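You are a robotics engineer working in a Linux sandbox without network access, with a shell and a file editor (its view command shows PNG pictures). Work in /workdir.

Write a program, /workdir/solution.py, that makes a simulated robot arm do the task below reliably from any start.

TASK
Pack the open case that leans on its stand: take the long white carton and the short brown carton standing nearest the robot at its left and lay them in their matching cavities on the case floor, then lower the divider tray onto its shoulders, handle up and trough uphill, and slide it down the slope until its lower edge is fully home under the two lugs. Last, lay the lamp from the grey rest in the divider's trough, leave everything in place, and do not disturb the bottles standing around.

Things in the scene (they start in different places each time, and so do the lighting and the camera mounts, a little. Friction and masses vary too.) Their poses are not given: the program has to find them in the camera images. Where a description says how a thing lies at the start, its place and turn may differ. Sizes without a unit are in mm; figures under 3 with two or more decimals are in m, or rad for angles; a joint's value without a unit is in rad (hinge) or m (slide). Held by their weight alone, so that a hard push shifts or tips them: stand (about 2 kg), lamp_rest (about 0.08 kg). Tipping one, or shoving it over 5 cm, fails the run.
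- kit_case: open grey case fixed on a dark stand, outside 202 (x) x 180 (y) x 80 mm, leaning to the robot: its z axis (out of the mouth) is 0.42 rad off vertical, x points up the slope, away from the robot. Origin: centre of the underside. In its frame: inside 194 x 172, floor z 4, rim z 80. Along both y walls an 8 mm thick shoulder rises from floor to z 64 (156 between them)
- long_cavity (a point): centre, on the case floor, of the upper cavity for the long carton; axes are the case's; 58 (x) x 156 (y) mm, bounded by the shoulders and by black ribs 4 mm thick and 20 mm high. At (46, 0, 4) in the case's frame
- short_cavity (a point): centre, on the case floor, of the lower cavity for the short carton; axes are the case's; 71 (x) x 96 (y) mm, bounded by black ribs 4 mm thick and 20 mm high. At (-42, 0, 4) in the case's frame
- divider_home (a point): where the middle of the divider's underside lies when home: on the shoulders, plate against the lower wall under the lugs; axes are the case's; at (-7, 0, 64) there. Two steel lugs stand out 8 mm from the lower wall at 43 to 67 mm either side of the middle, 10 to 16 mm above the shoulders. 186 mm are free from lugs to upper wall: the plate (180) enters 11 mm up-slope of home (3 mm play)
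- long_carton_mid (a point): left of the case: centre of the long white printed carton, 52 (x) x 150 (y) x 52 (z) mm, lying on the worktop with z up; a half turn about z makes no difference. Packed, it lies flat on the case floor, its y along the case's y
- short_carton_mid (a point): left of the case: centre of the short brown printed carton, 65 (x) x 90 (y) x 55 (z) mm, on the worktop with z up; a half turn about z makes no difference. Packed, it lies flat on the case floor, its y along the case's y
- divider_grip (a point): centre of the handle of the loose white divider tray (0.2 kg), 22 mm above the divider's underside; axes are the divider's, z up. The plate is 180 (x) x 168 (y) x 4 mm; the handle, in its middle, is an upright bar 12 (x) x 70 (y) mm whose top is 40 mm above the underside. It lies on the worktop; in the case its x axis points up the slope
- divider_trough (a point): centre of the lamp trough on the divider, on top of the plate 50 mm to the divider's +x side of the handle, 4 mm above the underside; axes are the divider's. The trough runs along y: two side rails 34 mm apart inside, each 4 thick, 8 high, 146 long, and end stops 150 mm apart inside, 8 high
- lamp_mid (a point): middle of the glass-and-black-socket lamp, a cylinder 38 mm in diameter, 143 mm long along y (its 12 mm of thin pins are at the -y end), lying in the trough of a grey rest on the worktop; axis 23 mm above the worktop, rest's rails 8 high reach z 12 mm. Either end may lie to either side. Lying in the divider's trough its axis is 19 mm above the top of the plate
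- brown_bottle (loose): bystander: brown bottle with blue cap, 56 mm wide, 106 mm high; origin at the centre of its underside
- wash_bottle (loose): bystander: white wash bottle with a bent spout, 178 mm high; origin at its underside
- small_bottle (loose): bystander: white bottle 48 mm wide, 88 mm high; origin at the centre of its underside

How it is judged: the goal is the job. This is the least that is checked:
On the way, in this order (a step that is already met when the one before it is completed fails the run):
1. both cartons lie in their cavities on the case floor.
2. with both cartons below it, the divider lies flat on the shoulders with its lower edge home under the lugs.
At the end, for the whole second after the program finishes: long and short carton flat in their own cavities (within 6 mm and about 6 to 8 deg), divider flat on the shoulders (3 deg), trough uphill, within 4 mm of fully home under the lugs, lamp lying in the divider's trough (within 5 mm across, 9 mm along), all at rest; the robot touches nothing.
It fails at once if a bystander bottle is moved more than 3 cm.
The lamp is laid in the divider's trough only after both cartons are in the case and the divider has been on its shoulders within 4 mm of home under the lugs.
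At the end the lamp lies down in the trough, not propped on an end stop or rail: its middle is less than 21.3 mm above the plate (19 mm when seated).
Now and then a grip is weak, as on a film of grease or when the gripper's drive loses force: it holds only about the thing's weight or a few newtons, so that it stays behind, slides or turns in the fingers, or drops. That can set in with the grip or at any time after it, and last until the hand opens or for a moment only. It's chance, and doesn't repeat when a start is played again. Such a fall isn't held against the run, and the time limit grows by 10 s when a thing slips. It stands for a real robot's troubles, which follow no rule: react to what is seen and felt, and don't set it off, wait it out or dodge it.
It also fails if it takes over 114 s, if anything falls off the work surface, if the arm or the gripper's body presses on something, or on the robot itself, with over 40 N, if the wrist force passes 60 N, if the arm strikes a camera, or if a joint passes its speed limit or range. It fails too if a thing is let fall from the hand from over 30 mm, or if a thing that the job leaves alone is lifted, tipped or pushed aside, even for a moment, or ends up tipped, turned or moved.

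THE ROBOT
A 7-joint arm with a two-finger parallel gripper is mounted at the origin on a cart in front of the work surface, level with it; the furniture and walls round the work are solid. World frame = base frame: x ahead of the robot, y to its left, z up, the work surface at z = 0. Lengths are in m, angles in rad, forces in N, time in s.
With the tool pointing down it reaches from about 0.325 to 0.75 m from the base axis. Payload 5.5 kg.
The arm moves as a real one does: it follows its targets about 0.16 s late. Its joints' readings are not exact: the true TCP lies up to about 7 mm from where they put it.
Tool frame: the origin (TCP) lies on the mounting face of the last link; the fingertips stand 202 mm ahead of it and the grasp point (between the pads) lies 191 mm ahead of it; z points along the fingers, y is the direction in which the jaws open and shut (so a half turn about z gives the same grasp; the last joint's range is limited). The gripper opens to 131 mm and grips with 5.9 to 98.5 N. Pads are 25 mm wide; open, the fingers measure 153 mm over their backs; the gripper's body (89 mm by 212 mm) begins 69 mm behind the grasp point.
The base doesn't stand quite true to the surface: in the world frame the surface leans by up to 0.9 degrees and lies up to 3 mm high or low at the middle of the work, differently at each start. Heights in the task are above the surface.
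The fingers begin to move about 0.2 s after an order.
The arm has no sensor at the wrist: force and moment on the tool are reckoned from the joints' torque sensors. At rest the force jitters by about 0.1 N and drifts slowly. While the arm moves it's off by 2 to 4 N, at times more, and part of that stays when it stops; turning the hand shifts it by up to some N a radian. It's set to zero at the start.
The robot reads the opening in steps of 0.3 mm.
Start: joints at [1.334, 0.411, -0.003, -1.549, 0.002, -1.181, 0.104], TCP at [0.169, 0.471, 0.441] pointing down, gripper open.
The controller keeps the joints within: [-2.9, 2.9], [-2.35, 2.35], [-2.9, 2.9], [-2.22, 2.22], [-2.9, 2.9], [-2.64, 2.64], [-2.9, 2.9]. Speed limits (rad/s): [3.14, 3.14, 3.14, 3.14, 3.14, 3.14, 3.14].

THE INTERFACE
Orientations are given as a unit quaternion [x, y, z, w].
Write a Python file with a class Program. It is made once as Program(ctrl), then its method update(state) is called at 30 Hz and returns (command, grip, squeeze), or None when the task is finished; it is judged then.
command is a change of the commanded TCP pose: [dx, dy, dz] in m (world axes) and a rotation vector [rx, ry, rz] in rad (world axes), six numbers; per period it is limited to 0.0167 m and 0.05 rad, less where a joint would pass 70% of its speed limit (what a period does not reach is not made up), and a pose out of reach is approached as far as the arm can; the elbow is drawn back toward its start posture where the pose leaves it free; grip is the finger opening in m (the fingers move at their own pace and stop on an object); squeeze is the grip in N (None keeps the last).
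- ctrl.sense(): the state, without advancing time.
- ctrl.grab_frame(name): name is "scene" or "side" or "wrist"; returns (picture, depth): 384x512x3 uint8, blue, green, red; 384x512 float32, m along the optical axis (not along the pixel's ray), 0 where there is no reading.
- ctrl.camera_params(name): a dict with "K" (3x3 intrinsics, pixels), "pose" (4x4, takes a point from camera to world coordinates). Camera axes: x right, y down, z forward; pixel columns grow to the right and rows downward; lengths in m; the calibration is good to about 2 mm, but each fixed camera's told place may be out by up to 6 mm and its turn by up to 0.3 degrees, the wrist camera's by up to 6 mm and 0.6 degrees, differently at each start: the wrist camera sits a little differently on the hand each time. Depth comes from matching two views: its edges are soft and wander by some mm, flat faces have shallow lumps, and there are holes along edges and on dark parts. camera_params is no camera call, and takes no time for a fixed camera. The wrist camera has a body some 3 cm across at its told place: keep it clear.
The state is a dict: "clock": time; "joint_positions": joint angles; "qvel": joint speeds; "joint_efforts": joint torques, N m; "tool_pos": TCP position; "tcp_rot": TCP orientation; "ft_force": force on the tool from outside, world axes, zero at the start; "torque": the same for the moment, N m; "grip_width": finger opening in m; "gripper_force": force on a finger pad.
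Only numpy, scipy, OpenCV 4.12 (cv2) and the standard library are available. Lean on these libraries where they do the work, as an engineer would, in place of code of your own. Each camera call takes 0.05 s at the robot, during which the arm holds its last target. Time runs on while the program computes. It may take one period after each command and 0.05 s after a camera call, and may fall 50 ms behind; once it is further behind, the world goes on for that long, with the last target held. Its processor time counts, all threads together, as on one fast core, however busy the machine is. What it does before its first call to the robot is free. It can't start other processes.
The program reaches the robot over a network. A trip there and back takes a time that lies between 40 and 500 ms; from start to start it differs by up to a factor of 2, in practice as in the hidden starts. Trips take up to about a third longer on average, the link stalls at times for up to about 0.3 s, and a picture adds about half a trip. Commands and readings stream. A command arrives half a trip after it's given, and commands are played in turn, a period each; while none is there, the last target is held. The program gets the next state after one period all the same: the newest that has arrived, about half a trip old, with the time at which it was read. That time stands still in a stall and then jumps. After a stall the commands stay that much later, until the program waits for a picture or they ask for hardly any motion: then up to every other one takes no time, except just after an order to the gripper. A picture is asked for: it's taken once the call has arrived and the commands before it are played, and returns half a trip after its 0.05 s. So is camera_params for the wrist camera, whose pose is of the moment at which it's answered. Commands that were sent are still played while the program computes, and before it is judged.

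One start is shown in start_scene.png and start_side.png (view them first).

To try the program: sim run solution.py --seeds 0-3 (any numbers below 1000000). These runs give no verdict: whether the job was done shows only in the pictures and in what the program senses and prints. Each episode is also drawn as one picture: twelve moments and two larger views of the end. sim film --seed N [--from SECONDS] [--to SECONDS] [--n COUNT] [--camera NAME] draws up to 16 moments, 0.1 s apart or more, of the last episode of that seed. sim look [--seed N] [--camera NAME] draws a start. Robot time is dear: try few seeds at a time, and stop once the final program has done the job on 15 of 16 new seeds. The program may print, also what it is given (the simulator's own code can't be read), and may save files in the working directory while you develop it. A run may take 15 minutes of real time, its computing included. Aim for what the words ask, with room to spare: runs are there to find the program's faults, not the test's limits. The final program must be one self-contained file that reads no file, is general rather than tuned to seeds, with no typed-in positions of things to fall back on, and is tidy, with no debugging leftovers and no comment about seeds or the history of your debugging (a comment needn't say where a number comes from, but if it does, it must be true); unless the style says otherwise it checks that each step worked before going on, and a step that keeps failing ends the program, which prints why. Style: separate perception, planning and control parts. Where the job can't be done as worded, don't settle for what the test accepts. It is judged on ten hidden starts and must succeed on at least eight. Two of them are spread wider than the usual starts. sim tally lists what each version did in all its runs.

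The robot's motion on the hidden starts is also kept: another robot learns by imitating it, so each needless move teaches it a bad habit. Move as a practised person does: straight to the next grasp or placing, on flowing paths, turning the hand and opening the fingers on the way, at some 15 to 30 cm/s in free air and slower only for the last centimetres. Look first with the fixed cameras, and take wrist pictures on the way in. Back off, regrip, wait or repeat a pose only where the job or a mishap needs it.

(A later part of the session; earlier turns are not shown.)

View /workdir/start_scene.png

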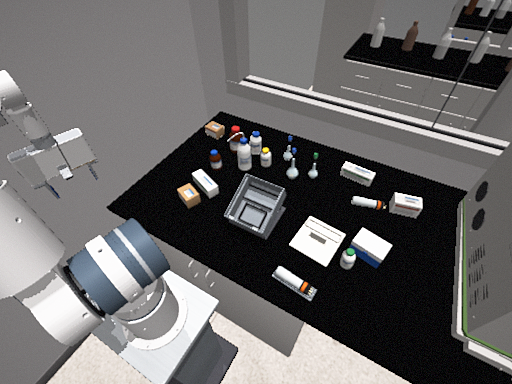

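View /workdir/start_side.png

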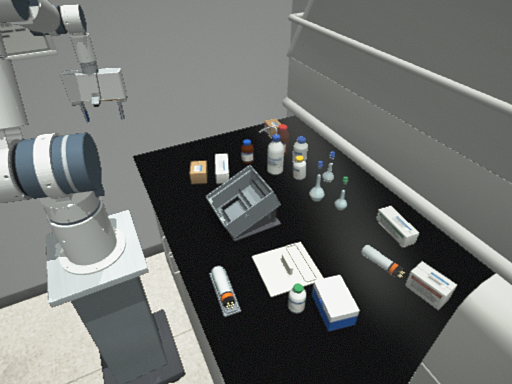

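```bash
cd /workdir; PYTHONPATH=dev python3 - <<'E'
from ed import sub
sub('parts/1_model.py',
("""        \"\"\"The contour seen from the eye: points, outward directions and shades.\"\"\"
        sight = unit(eye - self.edge)
        on = np.sum(sight * self.edge_first, 1) * np.sum(sight * self.edge_second, 1) < 0
""","""        \"\"\"Contours and sharp creases seen from the eye: points, outward directions, shades.\"\"\"
        sight = unit(eye - self.edge)
        fronts = [np.sum(sight * face, axis=1) > 0 for face in (self.edge_first, self.edge_second)]
        crease = (self.edge_shade == 0) & (np.sum(self.edge_first * self.edge_second, axis=1) < 0.5)
        on = (fronts[0] != fronts[1]) | (fronts[0] & crease)
"""),
("""LAMP = Shape(cylinder(19, (-59.5, 71.5)))                                        # without pins
LAMP_BAND = -37 * MM                                                             # orange ring
""","""LAMP = Shape(cylinder(19, (-59.5, -28.5)), cylinder(17.7, (-28.5, 21)),          # socket, neck
             cylinder(18.8, (21, 71.5)))                                         # bulb
LAMP_BAND = -41 * MM                                                             # orange ring
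"""))
s=open('parts/1_model.py').read()
s=s[:s.index("@dataclass(eq=False)\nclass Item")]+'''def edge_grasps(across, width, height, slide):
    """Grasps slanting in over a top edge, with which a fallen carton can be turned upright."""
    along = np.cross(Z, across)
    return [Grasp(frame(MM * (height * Z + end * slide * along), side * across, -Z - end * along),
                  width * MM, 3.0) for side, end in itertools.product(SIDES, SIDES)]


def rolls(*angles):
    return tuple(turn(angle * Y) for angle in angles)


@dataclass(eq=False)
class Item:
    name: str
    shape: Shape
    host: str               # the thing it is packed into
    seat: np.ndarray        # its packed pose in the host's frame
    let_go: np.ndarray      # where it is released, in the host's frame
    approach: float         # height over that from which it is aimed
    entry_speed: float
    tolerance: tuple        # largest accepted error along x, y, z (mm) and in angle
    grasps: list
    aliases: tuple          # turns that leave its shape as it is
    reversible: bool        # a half turn about z makes no difference


TILTS = (0, -0.3, 0.3)
SHORT = Item("short carton", SHORT_CARTON, "case",
             seat=shift(-42 * MM, 0, 31.5 * MM), let_go=shift(-42 * MM, 0, 33.5 * MM),
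             approach=95 * MM, entry_speed=0.1, tolerance=(4.5, 4.5, 3.5, 0.09),
             grasps=grasps(X, 65, (11, 21), (0, -15, 15), TILTS)
             + grasps(Y, 90, (11, 21), (0, -15, 15), TILTS, cost=0.5)
             + edge_grasps(X, 65, 10, 27) + edge_grasps(Y, 90, 10, 15),
             aliases=rolls(0, np.pi), reversible=True)
LONG = Item("long carton", LONG_CARTON, "case",
            seat=shift(46 * MM, 0, 30 * MM), let_go=shift(46 * MM, 0, 32 * MM),
            approach=95 * MM, entry_speed=0.1, tolerance=(4.5, 4.5, 3.5, 0.07),
            grasps=grasps(X, 52, (11, 20), (0, -15, 15, -30, 30), TILTS) + edge_grasps(X, 52, 5, 45),
            aliases=rolls(0, np.pi / 2, np.pi, -np.pi / 2), reversible=True)
TRAY = Item("divider", DIVIDER, "case",
            seat=shift(-7 * MM, 0, 64 * MM), let_go=shift(4 * MM, 0, 65.5 * MM),
            approach=48 * MM, entry_speed=0.035, tolerance=(2.5, 3.5, 2.5, 0.035),
            grasps=grasps(X, 12, (23,), (0,), TILTS), aliases=rolls(0), reversible=False)
BULB = Item("lamp", LAMP, "divider",
            seat=shift(50 * MM, 0, 23 * MM), let_go=shift(49.5 * MM, 0, 24.5 * MM),
            approach=55 * MM, entry_speed=0.08, tolerance=(4, 8, 2.2, 0.04),
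            grasps=grasps(X, 36, (3,), (0, -12), (0,)) + grasps(X, 36, (7,), (0,), TILTS[1:]),
            aliases=rolls(0, -0.4, 0.4), reversible=True)
ITEMS = (SHORT, LONG, TRAY, BULB)       # in packing order
SHAPES = {"case": CASE, **{item.name: item.shape for item in ITEMS}}

'''
open('parts/1_model.py','w').write(s)

sub('parts/2_perc.py',
("for side in (-2 * MM, reach):","for side in (2 * MM, reach + 1 * MM):"),
("""    best = strength.argmax(axis=1)
    found = (strength.max(axis=1) > 1.5) & (best > 0) & (best < strength.shape[1] - 1)
    return points[found], outward[found], offsets[3:-3][best[found]]
""","""    # A near edge counts for more than a strong one, which may be a shadow's.
    middle, offsets = strength[:, 1:-1], offsets[4:-4]
    peaks = (middle > 1.2) & (middle >= strength[:, :-2]) & (middle >= strength[:, 2:])
    merit = peaks * np.sqrt(np.abs(middle)) * np.exp(-2 * (offsets / reach) ** 2)
    found = peaks.any(axis=1)
    return points[found], outward[found], offsets[merit.argmax(axis=1)[found]]
"""),
("""    \"\"\"Coefficients (a, b, c) of the worktop z = a x + b y + c.\"\"\"""","""    \"\"\"Coefficients (a, b, c) of the worktop z = a x + b y + c; None if too little is seen.\"\"\""""),
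("""    if len(points) < 100:
        return np.zeros(3)
""","""    if len(points) < 1000:
        return None
"""),
("""        band = orange[np.linalg.norm(orange - middle, axis=1) < 0.09]""","""        band = orange[np.linalg.norm(orange - middle, axis=1) < 0.08]"""),
("""        pose = frame(middle + ring * axis, -np.sign(ring) * axis, Z - axis[2] * axis)
        return [pose @ shift(y=-LAMP_BAND, z=-14 * MM)]
""","""        pose = lying(middle + ring * axis, -np.sign(ring) * axis, Z)
        return [pose @ shift(y=-LAMP_BAND, z=-14 * MM)]
"""),
("def top_patch(points):","""def lying(middle, axis, up):
    \"\"\"The pose of the lamp along an axis, rolled so that its z is as near up as can be.\"\"\"
    return frame(middle, axis, up - axis * (axis @ up))


def top_patch(points):"""),
("""            top @ shift(z=-size[1]) @ turn(np.pi / 2 * Z) @ turn(np.pi / 2 * X)]""",
"""            top @ shift(z=-size[1]) @ turn(np.pi / 2 * Z) @ turn(np.pi / 2 * X)]"""))
s=open('parts/2_perc.py').read()
a=s.index("    def take_in(self, view):")
s=s[:a]+'''    def take_in(self, view):
        """Strip the worktop from a wrist picture and renew the cloud where the picture sees."""
        view.keep(self.over_bench(view.points))
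        light = view.colours.min(axis=1) > 90
        plane = fit_worktop(view.points[~light])
        view.worktop = self.worktop = self.worktop if plane is None else plane
        view.keep((height_over(self.worktop, view.points) > 8 * MM) | light)
        seen_through = view.behind(self.cloud, surely=True) > 4 * MM
        self.cloud = self.sparse(np.vstack([self.cloud[~seen_through], view.standing()[::3]]))

    def forget(self, name):
        """The item has been taken from where it lay."""
        self.cloud = self.without(self.cloud, [name], 8 * MM)
        self.poses[name] = None

    def points_for(self, name, view, margin=2.5 * MM):
        """The picture's points that may belong to the named thing."""
        points = view.points if name == "divider" else view.standing()
        return self.without(points, [other for other in SHAPES if other != name], margin)

    def fit(self, name, guess, view, points):
        """The refined pose and how well the picture agrees with it."""
        pose = guess
        for _ in range(3):
            before, pose = pose, fit_pose(SHAPES[name], pose, [view], points, FINE, contour=True)
            if np.linalg.norm(pose[:3, 3] - before[:3, 3]) < 14 * MM:
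                break
        if name == "lamp":
            pose = lying(pose[:3, 3], pose[:3, 1], guess[:3, 2])
        return pose, agreement(SHAPES[name], pose, view)

    def measure(self, name, view):
        """Refine a pose from a wrist picture; False if the thing is not where it was thought."""
        pose, score = self.fit(name, self.poses[name], view, self.points_for(name, view))
        if score < CONFIRMED:
            return False
        if name == "case":
            motion = pose @ inv(self.poses["case"])
            for item in ITEMS:
                if self.poses[item.name] is not None and self.in_case(self.poses[item.name]):
                    self.poses[item.name] = motion @ self.poses[item.name]
        self.poses[name] = pose
        return True

    def strays(self, name, view, margin):
        """The largest clusters in reach that no known thing and no fixed clutter accounts for."""
        points = self.points_for(name, view, margin)
        points = thinned(points[in_work_area(points)], 8000)
        points = points[np.isinf(self.fixtures.query(points, distance_upper_bound=12 * MM)[0])]
        return sorted(clusters(points, 1.5 * CELL, least=40), key=len, reverse=True)[:3]

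    def sighting(self, item, view):
        """Where a fixed camera shows something of the item's colour that was not there before."""
        view.worktop = self.worktop
        coloured = (is_brown if item is SHORT else is_white)(view.colours)
        view.keep(coloured & self.over_bench(view.points))
        return [cluster.mean(axis=0) for cluster in self.strays(item.name, view, 20 * MM)[:1]]

    def search(self, item, view):
        """Find an item anywhere in a wrist picture, however it lies."""
        orange = view.points[is_orange(view.colours)]
        points = self.points_for(item.name, view)
        best, most = None, 0
        for cluster in self.strays(item.name, view, 5 * MM):
            for guess in resting_guesses(item, cluster, orange):
                pose, score = self.fit(item.name, guess, view, points)
                share = explained(item.shape, pose, cluster, 3 * MM).mean()
                sunk = height_over(view.worktop, apply(pose, item.shape.edge)).min() < -5 * MM
                if score >= CONFIRMED and share > 0.5 and not sunk and score * share > most:
                    best, most = pose, score * share
            if best is not None:
                self.poses[item.name] = (lying(best[:3, 3], best[:3, 1], self.up_from(best))
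                                         if item is BULB else best)
                return True
        return False

    def locate(self, item, view):
        return self.measure(item.name, view) or self.search(item, view)

    def measure_held(self, item, hand, grasp, view):
        """The grasp as it really is, allowing for a slide or a turn between the pads."""
        points = self.points_for(item.name, view)
        for tilt, sag in ((0, 0), (0, 14), (-0.4, 6), (0.4, 6), (-0.8, 6), (0.8, 6)):
            guess = hand @ turn(tilt * Y) @ shift(z=sag * MM) @ inv(grasp.hand)
            pose, score = self.fit(item.name, guess, view, points)
            actual = inv(pose) @ hand
            centred = abs((actual[:3, 3] - grasp.hand[:3, 3]) @ grasp.hand[:3, 1]) < 4 * MM
            if score >= CONFIRMED and centred and actual[:3, 1] @ grasp.hand[:3, 1] > 0.99:
                self.cloud = self.cloud[~explained(item.shape, pose, self.cloud, 8 * MM)]
                view.keep(~explained(item.shape, pose, view.points, 5 * MM))
                return Grasp(actual, grasp.width, grasp.cost)
        return None

    def seat_error(self, item):
        """Offset from its seat along the host's axes (mm), and the angle it is out by."""
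        pose = inv(self.poses[item.host] @ item.seat) @ self.poses[item.name]
        if item is BULB:
            angle = np.arccos(min(1.0, abs(pose[1, 1])))
        else:
            angle = min(angle_between(turn(half * np.pi * Z), pose @ alias)
                        for alias in item.aliases for half in range(1 + item.reversible))
        return np.r_[pose[:3, 3] / MM, angle]

    def divider_on_shoulders(self):
        error = self.seat_error(TRAY)
        return abs(error[0]) < 18 and np.all(np.abs(error[1:]) <= TRAY.tolerance[1:])
'''
open('parts/2_perc.py','w').write(s)

s=open('parts/3_plan.py').read()
a=s.index("def placing_pose");b=s.index("def skyline")
s=s[:a]+'''def hand_options(item, pose, grasp, near):
    """Hand poses that bring a held item to a pose: those in reach first, then the least turned."""
    options = [pose @ turn(half * np.pi * Z) @ grasp.hand for half in range(1 + item.reversible)]
    options.sort(key=lambda hand: np.linalg.norm(hand_rotation(near, hand)))
    return next((hand for hand in options if reachable(hand)), options[0])


def placing_pose(item, grasp, scene, near):
    """The hand pose for letting go in the case; None if the hand does not fit with this grasp."""
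    host = scene.poses[item.host]
    hand = hand_options(item, host @ item.let_go, grasp, near)
    outline = hand_points(grasp.width + 2 * RELEASE_GAP)
    outline = np.vstack([outline, hand_points(grasp.width)])
    for extra in (0, 2 * MM, 4 * MM, 6 * MM):
        higher = raised(hand, extra * host[:3, 2])
        room = min(SHAPES[name].outside(apply(inv(scene.poses[name]) @ higher, outline)).min()
                   for name in {"case", item.host})
        if room > 1.5 * MM and hand[:3, 2] @ host[:3, 2] < -0.8:
            return higher
    return None


def parking_pose(item, grasp, scene, near):
    """The hand pose that puts a held item down upright where it lay at the start."""
    hand = hand_options(item, scene.starts[item.name], grasp, near)
    lowest = height_over(scene.worktop, apply(hand, hand_points(grasp.width))).min()
    return raised(hand, max(2 * MM, 15 * MM - lowest) * Z)


def crowding(hand, opening, up, obstacles):
    """A cost that grows as obstacles come near the hand on its way down to a grasp."""
    room = np.array([5, 5, 14, 14]) * MM
    cost = 0.0
    for height in (0, 0.04):
        distances = distance_to_hand(apply(inv(raised(hand, height * up)), obstacles), opening)
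        cost += np.sum(np.maximum(1 - distances / room, 0) ** 2)
    return 0.25 * cost


@dataclass
class Pick:
    grasp: Grasp
    pose: np.ndarray        # of the item
    opening: float
    up: np.ndarray          # the way in and out, along the pads

    @property
    def hand(self):
        return self.pose @ self.grasp.hand


def choose_pick(item, scene, current):
    """The plainest grasp that is clear, in reach and fit for placing; None if all are blocked."""
    found = scene.poses[item.name]
    up = scene.up_from(found)
    obstacles = np.vstack([scene.without(scene.cloud, [item.name], 8 * MM),
                           apply(scene.poses["case"], CASE.skin[CASE.skin[:, 2] > 0.05][::3])])
    obstacles = obstacles[np.linalg.norm(obstacles[:, :2] - found[:2, 3], axis=1) < 0.22]
    options = []
    for alias, grasp in itertools.product(item.aliases, item.grasps):
        hand = found @ alias @ grasp.hand
        slant, jaws = np.arccos(np.clip(-hand[:3, 2] @ up, -1, 1)), hand[:3, 1]
        if slant < 0.9:
            cost = grasp.cost + 0.5 * slant + 0.4 * np.linalg.norm(hand_rotation(current, hand))
            along_pads = unit(up - jaws * (jaws @ up))
            options += [(cost + extra, Pick(grasp, found @ alias, grasp.width + 2 * gap, along_pads))
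                        for gap, extra in ((12 * MM, 0.0), (5 * MM, 0.25))]
    best, least = None, 25.0
    for cost, pick in sorted(options, key=lambda option: option[0]):
        if cost >= least:
            break
        hand = pick.hand
        if height_over(scene.worktop, apply(hand, hand_points(pick.opening))).min() < 3 * MM:
            continue
        cost += crowding(hand, pick.opening, pick.up, obstacles)
        if cost < least:
            goal = placing_pose(item, pick.grasp, scene, hand)
            if goal is None:
                cost, goal = cost + 3, parking_pose(item, pick.grasp, scene, hand)
            cost += 6 * (not reachable(hand)) + 4 * (not reachable(goal))
        if cost < least:
            best, least = pick, cost
    return best


def lookout_pose(place, scene, current):
    """A hand pose from which the wrist camera has a clear, wide view round a place."""
    height = max(0.2, skyline(scene)(place[None])[0] + 0.11)
    radius = np.hypot(*place[:2])
    spot = place[:2] * np.clip(radius, 0.36, 0.68) / radius
    options = [frame([*spot, height], turn(yaw * Z)[:3, :3] @ current[:3, 1], -Z) @ shift(x=-0.04)
               for yaw in (0, -0.6, 0.6)]
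    return next((hand for hand in options if reachable(hand)), options[0])


'''+s[b:]
s=s.replace('def hand_options(item, pose, grasp, near):\n    """Hand poses that bring a held item to a pose: those in reach first, then the least turned."""','def hand_for(item, pose, grasp, near):\n    """The least turned hand pose in reach that brings a held item to a pose."""').replace('hand_options','hand_for')
s=s.replace("    lift = np.interp(shares, shares[crest], lift[crest]) if len(crest) else lift\n","    lift = np.interp(shares, shares[crest], lift[crest])\n")
s=s.replace("""    outline = hand_points(grasp.width + 2 * RELEASE_GAP)
    outline = np.vstack([outline, hand_points(grasp.width)])
""","""    outline = np.vstack([hand_points(grasp.width), hand_points(grasp.width + 2 * RELEASE_GAP)])
""")
open('parts/3_plan.py','w').write(s)
E
cat > parts/4_ctrl.py <<'E'

# ======================================================================================
# Control
# ======================================================================================

PERIOD = 1 / 30
SQUEEZE = 16.0              # low enough that a jammed thing slips before the wrist is overloaded
LIGHT_SQUEEZE = 6.0
ATTEMPTS = 5


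class Mishap(Exception):
    """A step went wrong in a way that another attempt may mend."""


class Failure(Exception):
    """The job cannot go on."""


class Arm:
    """Streams hand poses. The moving methods are generators that yield one command a period."""

    def __init__(self, ctrl):
        self.ctrl = ctrl
        self.state = ctrl.sense()
        self.target = kinematics(START_POSTURE)[0]
        self.stride = np.zeros(3)
        self.opening, self.squeeze = MAX_OPENING, SQUEEZE
        self.mount = self.matrix = None

    @property
    def hand(self):
        pose = shift(*self.state["tool_pos"])
        pose[:3, :3] = Rotation.from_quat(self.state["tcp_rot"]).as_matrix()
        return pose @ shift(z=GRASP_POINT)

    def distance_to(self, pose):
        return np.linalg.norm(self.hand[:3, 3] - pose[:3, 3])

    def holds(self, grasp):
        return abs(self.state["grip_width"] - grasp.width) < 5 * MM

    def force_guard(self, direction, limit):
        """A test for whether something has begun to push the hand in a direction."""
        rest = self.state["ft_force"] @ direction
        return lambda: self.state["ft_force"] @ direction - rest > limit

    def step_to(self, pose):
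        tcp = -GRASP_POINT * Z
        command = np.r_[apply(pose, tcp) - apply(self.target, tcp),
                        rotation_between(self.target, pose)]
        self.stride, self.target = pose[:3, 3] - self.target[:3, 3], pose
        return command

    def pause(self, seconds, until=lambda: False):
        for _ in range(round(seconds / PERIOD)):
            if until():
                return
            yield self.step_to(self.target)

    def follow(self, waypoints, blend=0.3, stop=lambda: False):
        """Run along waypoints; True if it got there, False if it was stopped."""
        for pose in timed(self.target, waypoints, PERIOD, blend):
            if stop():
                return False
            yield self.step_to(pose)
        return True

    def brake(self):
        stride = self.stride
        for share in (0.85, 0.65, 0.45, 0.25, 0.1):
            yield self.step_to(raised(self.target, share * stride))

    def close(self, up):
        """Grip, easing upward so that the settling arm does not press the thing down."""
        self.opening, self.squeeze = 0.0, SQUEEZE
        start = self.target
        for tick in range(45):
            if self.state["gripper_force"] > 0.25 * SQUEEZE or self.state["grip_width"] < 2 * MM:
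                return
            yield self.step_to(raised(start, np.clip(0.2 * (tick - 4), 0, 1.5) * MM * up))

    def open(self, opening):
        self.opening = opening
        yield from self.pause(1.5, lambda: self.state["grip_width"] > opening - 4 * MM)

    def fixed_view(self, name):
        camera = self.ctrl.camera_params(name)
        return View(*self.ctrl.grab_frame(name), camera["K"], camera["pose"])

    def look(self, settle, exact):
        """A wrist picture without the hand's own points; if exact, once the arm is seen at rest."""
        yield from self.pause(settle)
        if exact:
            yield from self.pause(0.5, lambda: self.distance_to(self.target) < 1.5 * MM)
        image, depth = self.ctrl.grab_frame("wrist")
        self.state = self.ctrl.sense()
        hand, opening = self.hand, self.state["grip_width"]
        if self.mount is None:
            self.calibrate(image, depth, opening)
        self.resync(exact)
        view = View(image, depth, self.matrix, hand @ self.mount, nearest=0.11)
        view.keep(~on_fingers(apply(inv(hand), view.points), opening))
        return view

    def calibrate(self, image, depth, opening):
        """Take the camera's told place on the hand and correct it by where it sees the pads."""
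        camera = self.ctrl.camera_params("wrist")
        self.state = self.ctrl.sense()
        self.matrix, told = camera["K"], inv(self.hand) @ camera["pose"]
        pads = View(image, depth, self.matrix, told, nearest=0.11).points
        self.mount = raised(told, -camera_offset(pads, opening))

    def resync(self, at_rest):
        """Commands that the arm could not follow are lost: draw the target toward the readings."""
        if self.distance_to(self.target) > (3 if at_rest else 8) * MM:
            self.target = self.hand
        elif at_rest:
            self.target = between(self.target, self.hand, 0.35)


class Program:
    """The job, step by step."""

    def __init__(self, ctrl):
        self.arm = Arm(ctrl)
        self.scene = None
        self.packed = set()
        self.steps = self.run()

    def update(self, state):
        self.arm.state = state
        command = next(self.steps, None)
        return None if command is None else (command, self.arm.opening, self.arm.squeeze)

    def run(self):
        try:
            self.scene = Scene([self.arm.fixed_view(name) for name in ("scene", "side")])
            for name, pose in self.scene.poses.items():
                if pose is None:
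                    raise Failure(f"cannot find the {name}")
            attempts = dict.fromkeys(ITEMS, 0)
            while item := next((item for item in ITEMS if item not in self.packed), None):
                if attempts[item] == ATTEMPTS:
                    raise Failure(f"the {item.name} is not in place after {ATTEMPTS} attempts")
                attempts[item] += 1
                try:
                    yield from self.pack(item)
                except Mishap as mishap:
                    print(f"{item.name}: {mishap}")
            print("The case is packed.")
        except Failure as failure:
            print(f"Stopped: {failure}.")

    def pack(self, item):
        """One attempt at bringing an item from where it lies to its seat."""
        pick = yield from self.reach(item)
        if item is TRAY and self.scene.divider_on_shoulders():
            gap = (pick.opening - pick.grasp.width) / 2
        else:
            yield from self.grip(pick)
            yield from self.place(item, pick)
            gap = RELEASE_GAP
        way_out = (yield from self.slide_home(gap)) if item is TRAY else []
        yield from self.check(item, way_out)

    # ---- looking ---------------------------------------------------------------------

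    def look(self, settle=0.2, exact=False):
        view = yield from self.arm.look(settle, exact)
        self.scene.take_in(view)
        return view

    def measure_case(self, view):
        if not self.scene.measure("case", view):
            raise Failure("the case is not where it was")

    def assess(self, item):
        """Note whether an item that has just been measured lies in its seat."""
        error = self.scene.seat_error(item)
        seated = np.all(np.abs(error) <= item.tolerance)
        if seated != (item in self.packed) or not seated:
            print("{}: {}, off by {:.1f}, {:.1f}, {:.1f} mm and {:.3f} rad".format(
                item.name, "in place" if seated else "not in place", *error))
        (self.packed.add if seated else self.packed.discard)(item)

    def check(self, item, way_out):
        """Draw the open hand out of the case and see whether what it has put there lies right."""
        arm, scene = self.arm, self.scene
        case = scene.poses["case"]
        start = way_out[-1][0] if way_out else arm.target
        height = max(CASE_RIM + 75 * MM - apply(inv(case), start[:3, 3])[2], 30 * MM)
        yield from arm.follow(way_out + [(raised(start, 25 * MM * case[:3, 2]), 0.12),
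                                         (raised(start, height * case[:3, 2]), 0.22)], blend=0.35)
        view = yield from self.look(settle=0.07)
        self.measure_case(view)
        found = scene.locate(item, view)
        for other in self.packed & {SHORT, LONG} if item in (SHORT, LONG) else ():
            if scene.locate(other, view):
                self.assess(other)
        if found:
            self.assess(item)
        else:
            yield from self.find_again(item, arm.hand[:3, 3])

    def find_again(self, item, place):
        """Look for a lost item round a place, then wherever the fixed cameras suggest."""
        arm, scene = self.arm, self.scene
        scene.poses[item.name] = None
        for camera in (None, "scene", "side"):
            for spot in [place] if camera is None else scene.sighting(item, arm.fixed_view(camera)):
                yield from self.travel(lookout_pose(spot, scene, arm.target), 0.09)
                view = yield from self.look()
                case_seen = scene.measure("case", view)
                if scene.search(item, view):
                    if case_seen and scene.in_case(scene.poses[item.name]):
                        self.assess(item)
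                    return
        raise Failure(f"cannot find the {item.name}")

    # ---- picking ---------------------------------------------------------------------

    def travel(self, goal, opening):
        """Take the empty hand over everything to a pose, setting the fingers on the way."""
        outline = hand_points(max(opening, self.arm.opening))
        self.arm.opening = opening
        yield from self.arm.follow(transfer(self.arm.target, goal, outline, self.scene), blend=0.5)

    def plan_pick(self, item):
        pick = choose_pick(item, self.scene, self.arm.target)
        if pick is None:
            raise Failure(f"the {item.name} lies where the fingers cannot get round it")
        return pick

    def reach(self, item):
        """Bring the open fingers round the item, with a close look at it on the way in."""
        arm, scene = self.arm, self.scene
        pick = self.plan_pick(item)
        yield from self.travel(raised(pick.hand, HOVER * pick.up), pick.opening)
        in_case = scene.in_case(pick.pose)
        view = yield from self.look(exact=in_case)
        if in_case:
            scene.measure("case", view)
        if not scene.locate(item, view):
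            yield from self.find_again(item, pick.hand[:3, 3])
            raise Mishap("it was not where it was expected")
        scene.note_start(item.name)
        pick = self.plan_pick(item)
        hand, up, arm.opening = pick.hand, pick.up, pick.opening
        way = []
        if (np.linalg.norm(np.cross(hand[:3, 3] - arm.target[:3, 3], up)) > 35 * MM
                or angle_between(hand, arm.target) > 0.5):
            way = transfer(arm.target, raised(hand, HOVER * up), hand_points(pick.opening), scene)
        above = raised(hand, 0.6 * HOVER * up)
        way += [(above, 0.2), (raised(hand, 15 * MM * up), 0.07 if in_case else 0.18), (hand, 0.07)]
        if not (yield from arm.follow(way, stop=arm.force_guard(up, 10.0))):
            yield from arm.follow([(above, 0.15)], blend=0.15)
            raise Mishap("the fingers met something on the way down")
        return pick

    def grip(self, pick):
        arm = self.arm
        yield from arm.close(pick.up)
        yield from arm.pause(0.4, lambda: arm.holds(pick.grasp))
        if not arm.holds(pick.grasp):
            yield from arm.open(max(pick.opening, arm.state["grip_width"] + 2 * RELEASE_GAP))
            yield from arm.follow([(raised(pick.hand, HOVER * pick.up), 0.15)])
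            raise Mishap("the fingers did not close squarely on it")

    # ---- placing ---------------------------------------------------------------------

    def carry(self, item, grasp, way, goal, source=None):
        """Take a held item along a way and on, over everything, to a hand pose."""
        arm = self.arm
        outline = np.vstack([hand_points(grasp.width), apply(inv(grasp.hand), item.shape.edge[::3])])
        way = way + transfer(way[-1][0] if way else arm.target, goal, outline, self.scene)
        if not (yield from arm.follow(way, blend=0.5, stop=lambda: not arm.holds(grasp))):
            yield from self.after_slip(item, source)

    def after_slip(self, item, source=None):
        """The fingers are empty: the item has stayed where it lay, or has to be looked for."""
        place = self.arm.hand[:3, 3]
        yield from self.arm.brake()
        print(f"{item.name}: it slipped out of the fingers")
        if source is not None and np.linalg.norm(place[:2] - source[:2, 3]) < 40 * MM:
            self.scene.poses[item.name] = source
        else:
            yield from self.find_again(item, place)
        raise Mishap("carrying on from where it lies")

    def place(self, item, pick):
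        """Carry the gripped item to the case, aim it from a wrist picture, lower it and let go."""
        arm, scene, grasp = self.arm, self.scene, pick.grasp
        up = scene.poses["case"][:3, 2]
        lift = raised(arm.target, pick.up * (0.07 if scene.in_case(pick.pose) else 0.025))
        scene.forget(item.name)
        goal = placing_pose(item, grasp, scene, arm.target)
        if goal is None:
            yield from self.park(item, grasp, [(lift, 0.12)], pick.pose)
        # The divider would hide the case, so it stops short and the camera looks past its edge.
        aim = raised(goal, item.approach * up) @ shift(x=-45 * MM if item is TRAY else 0)
        yield from self.carry(item, grasp, [(lift, 0.12)], aim, pick.pose)
        for _ in range(3):
            view = yield from self.look(exact=True)
            if not arm.holds(grasp):
                yield from self.after_slip(item)
            seen = scene.measure_held(item, arm.hand, grasp, view)
            self.measure_case(view)
            goal = None if seen is None else placing_pose(item, seen, scene, arm.target)
            grasp = seen or grasp
            if goal is None:
                break
            if (yield from self.lower(item, grasp, goal)):
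                scene.poses[item.name] = goal @ inv(grasp.hand)
                arm.squeeze = LIGHT_SQUEEZE
                yield from arm.open(grasp.width + 2 * RELEASE_GAP)
                return
            held = arm.holds(grasp)
            if not held:
                arm.opening = grasp.width
            yield from arm.follow([(raised(goal, item.approach * up), 0.15), (aim, 0.15)], blend=0.15)
            if not held:
                yield from self.after_slip(item)
            print(f"{item.name}: it met something on the way in")
        yield from self.park(item, grasp, [])

    def lower(self, item, grasp, goal):
        """Line up over the opening and go straight in; False if it jams or is lost."""
        arm = self.arm
        up = self.scene.poses["case"][:3, 2]
        way = [(raised(goal, (item.approach - 8 * MM) * up), 0.13),
               (raised(goal, 10 * MM * up), item.entry_speed), (goal, 0.035)]
        blocked = arm.force_guard(up, 6.0)
        arrived = yield from arm.follow(way, stop=lambda: blocked() or not arm.holds(grasp))
        return arrived or (arm.holds(grasp) and arm.distance_to(goal) < 4 * MM)

    def park(self, item, grasp, way, source=None):
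        """Put an item that cannot go in as it is held back where it first lay."""
        arm, scene = self.arm, self.scene
        goal = parking_pose(item, grasp, scene, arm.target)
        yield from self.carry(item, grasp, way, raised(goal, 45 * MM * Z), source)
        blocked = arm.force_guard(Z, 6.0)
        yield from arm.follow([(goal, 0.04)], stop=lambda: blocked() or not arm.holds(grasp))
        yield from arm.open(grasp.width + 3 * RELEASE_GAP)
        scene.poses[item.name] = goal @ inv(grasp.hand)
        yield from arm.follow([(raised(goal, 0.07 * Z), 0.15)])
        raise Mishap("put down for a better grasp")

    def slide_home(self, gap):
        """Push the divider down the slope by its handle; returns the way to free the finger."""
        arm, scene = self.arm, self.scene
        uphill = scene.poses["case"][:3, 0]
        home = raised(arm.target, -(scene.seat_error(TRAY)[0] * MM + gap) * uphill)
        arm.squeeze = LIGHT_SQUEEZE
        yield from arm.follow([(raised(home, 3 * MM * uphill), 0.045),
                               (raised(home, -1 * MM * uphill), 0.015)],
                              blend=0.2, stop=arm.force_guard(uphill, 6.0))
        scene.poses["divider"] = scene.poses["case"] @ TRAY.seat
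        return [(raised(arm.target, 4 * MM * uphill), 0.025)]
E
PYTHONPATH=dev python3 - <<'E'
from ed import sub
sub('parts/1_model.py',("def spaced(",'''def between(start, end, share):
    pose = turn(share * rotation_between(start, end)) @ start
    pose[:3, 3] = start[:3, 3] + share * (end[:3, 3] - start[:3, 3])
    return pose


def spaced('''),("        def between(a, b):","        def inner(a, b):"),("yield between(","yield inner("),
("def distance_to_hand(",'''def on_fingers(points, opening):
    """Which points in the hand frame belong to the fingers."""
    across = np.abs(points[:, 1]) - opening / 2
    return ((np.abs(points[:, 0]) < 16 * MM) & (across > -2 * MM) & (across < 17 * MM)
            & (points[:, 2] < FINGERTIP + 3 * MM))


def distance_to_hand('''))
sub('parts/2_perc.py',("        self.starts = dict(self.poses)\n","        self.starts = dict(self.poses)\n        self.unmoved = set(SHAPES)\n"),
("    def forget(self, name):",'''    def note_start(self, name):
        """Keep the close measurement of where an item first lay, as a free place for it."""
        if name in self.unmoved:
            self.starts[name] = self.poses[name]
            self.unmoved.remove(name)

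    def forget(self, name):'''))
sub('dev/wrap.py',("def fit(self,name,guess,view,points,level=False):\n    p,s=_fit(self,name,guess,view,points,level)","def fit(self,name,guess,view,points):\n    p,s=_fit(self,name,guess,view,points)"),
("def look(self,exact):\n    v=yield from _look(self,exact)","def look(self,*a):\n    v=yield from _look(self,*a)"),
("_cg=choose_grasp\ndef choose_grasp","_cg=choose_pick\ndef choose_pick"),("r[0].cost","r.grasp.cost"),("r[0].hand","r.grasp.hand"),("r[2]","r.opening"))
E
cat parts/[1-4]*.py > solution.py
cat > dev/refit.py <<'E'
import pickle,sys
exec(open('solution.py').read())
np.set_printoptions(precision=1,suppress=True,linewidth=200)
for tag in sys.argv[1:]:
    R=pickle.load(open(f'data/run_{tag}.pkl','rb'))
    sc=Scene([View(*f) for f in R['fixed'][:2]]);new=[]
    for j,(im,dp,K,P,H,st) in enumerate(R['views']):
        v=View(im,dp,K,P,nearest=.11);v.keep(~on_fingers(apply(inv(H),v.points),st['grip_width']));sc.take_in(v)
        F=[f for f in R['fits'] if f[0]==j]
        for f in F: sc.poses[f[1]]=f[3]
        for _,n,g,p,s in F:
            q,s=sc.fit(n,g,v,sc.points_for(n,v));sc.poses[n]=q;new.append((j,n,g,q,s))
            print(j,n,round(s,2),'vs guess',(inv(g)@q)[:3,3]*1000,g[:3,:3].T@rotation_between(g,q)*1000,'vs old',(inv(p)@q)[:3,3]*1000,g[:3,:3].T@rotation_between(p,q)*1000)
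    R['fits']=new;pickle.dump(R,open(f'data/run_re{tag}.pkl','wb'))
E
python3 dev/refit.py 640_-60 640_-37; python3 dev/show.py re640_-37 1,4,7,8,10,11
```

View /workdir/pics/a.png

```text
0 short carton 0.99 vs guess [  3.5 -11.1   1.8] [  0.1 -14.3  25.2] vs old [0. 0. 0.] [0. 0. 0.]
1 short carton 0.98 vs guess [0.2 2.  0. ] [ 4.1  0.7 -4. ] vs old [0. 0. 0.] [-0.  0.  0.]
1 case 0.99 vs guess [-0.9  6.3  0.9] [ 2.8 11.8  2.7] vs old [ 0.  0. -0.] [0. 0. 0.]
2 case 1.0 vs guess [-3.3  1.2  0.5] [-0.3  6.6  1.1] vs old [ 0.  0. -0.] [ 0.7 -0.1  0. ]
2 short carton 1.0 vs guess [ 5.1 -3.4  0.8] [-2.5 -2.7  9.4] vs old [ 0. -0.  0.] [0. 0. 0.]
3 long carton 0.99 vs guess [  0.3 -11.8   0.3] [  3.2 -12.8  27.5] vs old [-0. -0.  0.] [0. 0. 0.]
4 long carton 1.0 vs guess [0.5 1.2 0. ] [-3.5 -6.4 -5.4] vs old [ 0. -0. -0.] [-0.6  1.2 -0.6]
4 case 0.99 vs guess [ 4.2  1.3 -0.4] [ -0.5 -14.2   1.4] vs old [ 0.  0. -0.] [0. 0. 0.]
5 case 1.0 vs guess [-4.4 -0.3 -0.1] [ 2.1  9.2 -0.8] vs old [-0.  0. -0.] [ 0.1  0.1 -0. ]
5 long carton 1.0 vs guess [ 6.8 -0.2  0.4] [-2.1 -8.4 -2.6] vs old [0. 0. 0.] [0. 0. 0.]
6 divider 1.0 vs guess [0.6 6.4 1.3] [-1.3  7.8  4.9] vs old [0. 0. 0.] [0. 0. 0.]
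7 divider 0.99 vs guess [-0.3 -1.3 -2.7] [-1.5  2.   1.4] vs old [ 0.  0. -0.] [0. 0. 0.]
7 case 0.98 vs guess [ 4.9 -1.5 -0.4] [ 4.1 -4.3 -0.5] vs old [-0. -0.  0.] [0. 0. 0.]
8 case 0.97 vs guess [-3.4  1.4  0.1] [-0.4  5.1  0.3] vs old [ 0.  -0.1  0. ] [-1.4 -0.1 -0.1]
8 divider 1.0 vs guess [-3.2  1.8  0.6] [-0.3  0.2  2.2] vs old [ 0. -0. -0.] [ 0.4 -0.1  0.2]
9 lamp 1.0 vs guess [ 7.5  5.2 -0.5] [ 11.6  -0.1 -21.6] vs old [0. 0. 0.] [0. 0. 0.]
10 lamp 1.0 vs guess [-0.6 -2.6 -4.1] [12.3 -0.  -7.3] vs old [ 0. -0. -0.] [0. 0. 0.]
10 divider 0.99 vs guess [ 2.3 -1.4  0.1] [-3.7  1.  -0.5] vs old [ 0. -0.  0.] [-0.6  0.   0.1]
11 divider 1.0 vs guess [-3.1  2.1 -0.1] [ 5.2  4.3 -0.1] vs old [-0. -0.  0.] [-0.5 -0.5  0.1]
11 lamp 0.98 vs guess [-5.   3.8 -1.3] [15.7  0.   1.8] vs old [ 0. -0.  0.] [0. 0. 0.]
0 short carton 1.0 vs guess [ 5.2  6.9 -2.6] [ 16.9  -8.4 -70.3] vs old [-0. -0.  0.] [0. 0. 0.]
1 short carton 0.99 vs guess [ 0.2 -1.9  0.2] [-6.   0.8 -8.8] vs old [-0.  0.  0.] [0. 0. 0.]
1 case 1.0 vs guess [ 3.6 -2.5 -2.8] [  9.3  -5.5 -15.9] vs old [-0.  0. -0.] [0. 0. 0.]
2 case 0.99 vs guess [-5.3 -1.   1.1] [-0.7  8.8 -0. ] vs old [-0. -0.  0.] [-0.2  0.5 -0. ]
2 short carton 0.99 vs guess [-6.   1.6  1.2] [3.5 3.  5.7] vs old [-0. -0. -0.] [0. 0. 0.]
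3 long carton 0.99 vs guess [-3.7 -7.3 -0.7] [-15.7   3.9  15.1] vs old [ 0. -0.  0.] [0. 0. 0.]
4 long carton 0.97 vs guess [-0.3  1.5 -1.3] [ 0.7 -1.7 -1.8] vs old [ 0.  0. -0.] [0. 0. 0.]
4 case 0.99 vs guess [ 6.   3.4 -2. ] [  4.5 -17.4   2.9] vs old [0. 0. 0.] [0. 0. 0.]
5 case 0.98 vs guess [-5.9 -1.7  0.9] [-3.8 15.2 -0.3] vs old [-0.  0.  0.] [-0.4  0.3  0.4]
5 long carton 1.0 vs guess [ 7.  -0.7  0.6] [  0.2 -11.1  -1.9] vs old [ 0.  -3.9 -0. ] [-1.6 -0.1  1. ]
6 divider 1.0 vs guess [ 3.5 -2.5  0.1] [  9.6 -14.6   3.6] vs old [-0.  0. -0.] [0. 0. 0.]
7 divider 0.99 vs guess [ 0.3 -0.1 -0.4] [ 2.1 -3.6 -4.8] vs old [-0. -0.  0.] [0. 0. 0.]
7 case 0.97 vs guess [ 4.9  1.3 -1.3] [10.7 -8.9  0.7] vs old [ 0.  1. -1.] [12.8  0.1  0.3]
8 case 0.95 vs guess [-3.5 -0.5 -0.5] [ 4.   6.  -1.6] vs old [-0. -0.  0.] [-0.4  0.3 -0. ]
8 divider 1.0 vs guess [-3.2 -0.2 -0.3] [5.  3.8 1.3] vs old [ 0.  0. -0.] [-0.   0.1 -0. ]
9 lamp 1.0 vs guess [ 9.3  0.4 -3. ] [22.7 -0.1 -5.7] vs old [0. 0. 0.] [0. 0. 0.]
10 lamp 1.0 vs guess [-0.3 -3.5 -0.5] [ 17.3  -0.1 -13.3] vs old [0. 0. 0.] [0. 0. 0.]
10 divider 0.98 vs guess [ 3.7 -2.9 -0.8] [ 0.5 -4.   3.4] vs old [ 1.6 -1.8 -0.3] [ 0.5  7.9 31.4]
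11 divider 1.0 vs guess [-1.6  1.6  0.4] [-0.5 18.2 30.2] vs old [-0. -0.  0.] [-1.3 -0.8 -0.1]
11 lamp 0.94 vs guess [-3.8  6.8 -1.1] [12.9  0.2 25.2] vs old [0. 0. 0.] [-1.1 -0.  -0.4]
Traceback (most recent call last):
  File "<stdin>", line 2, in <module>
  File "/workdir/dev/ed.py", line 4, in sub
    assert a in s,(f,a)
           ^^^^^^
AssertionError: ('parts/1_model.py', 'LAMP = Shape(cylinder(19, (-59.5, 71.5)))                                        # without pins\nLAMP_BAND = -37 * MM                                                             # orange ring\n')
```

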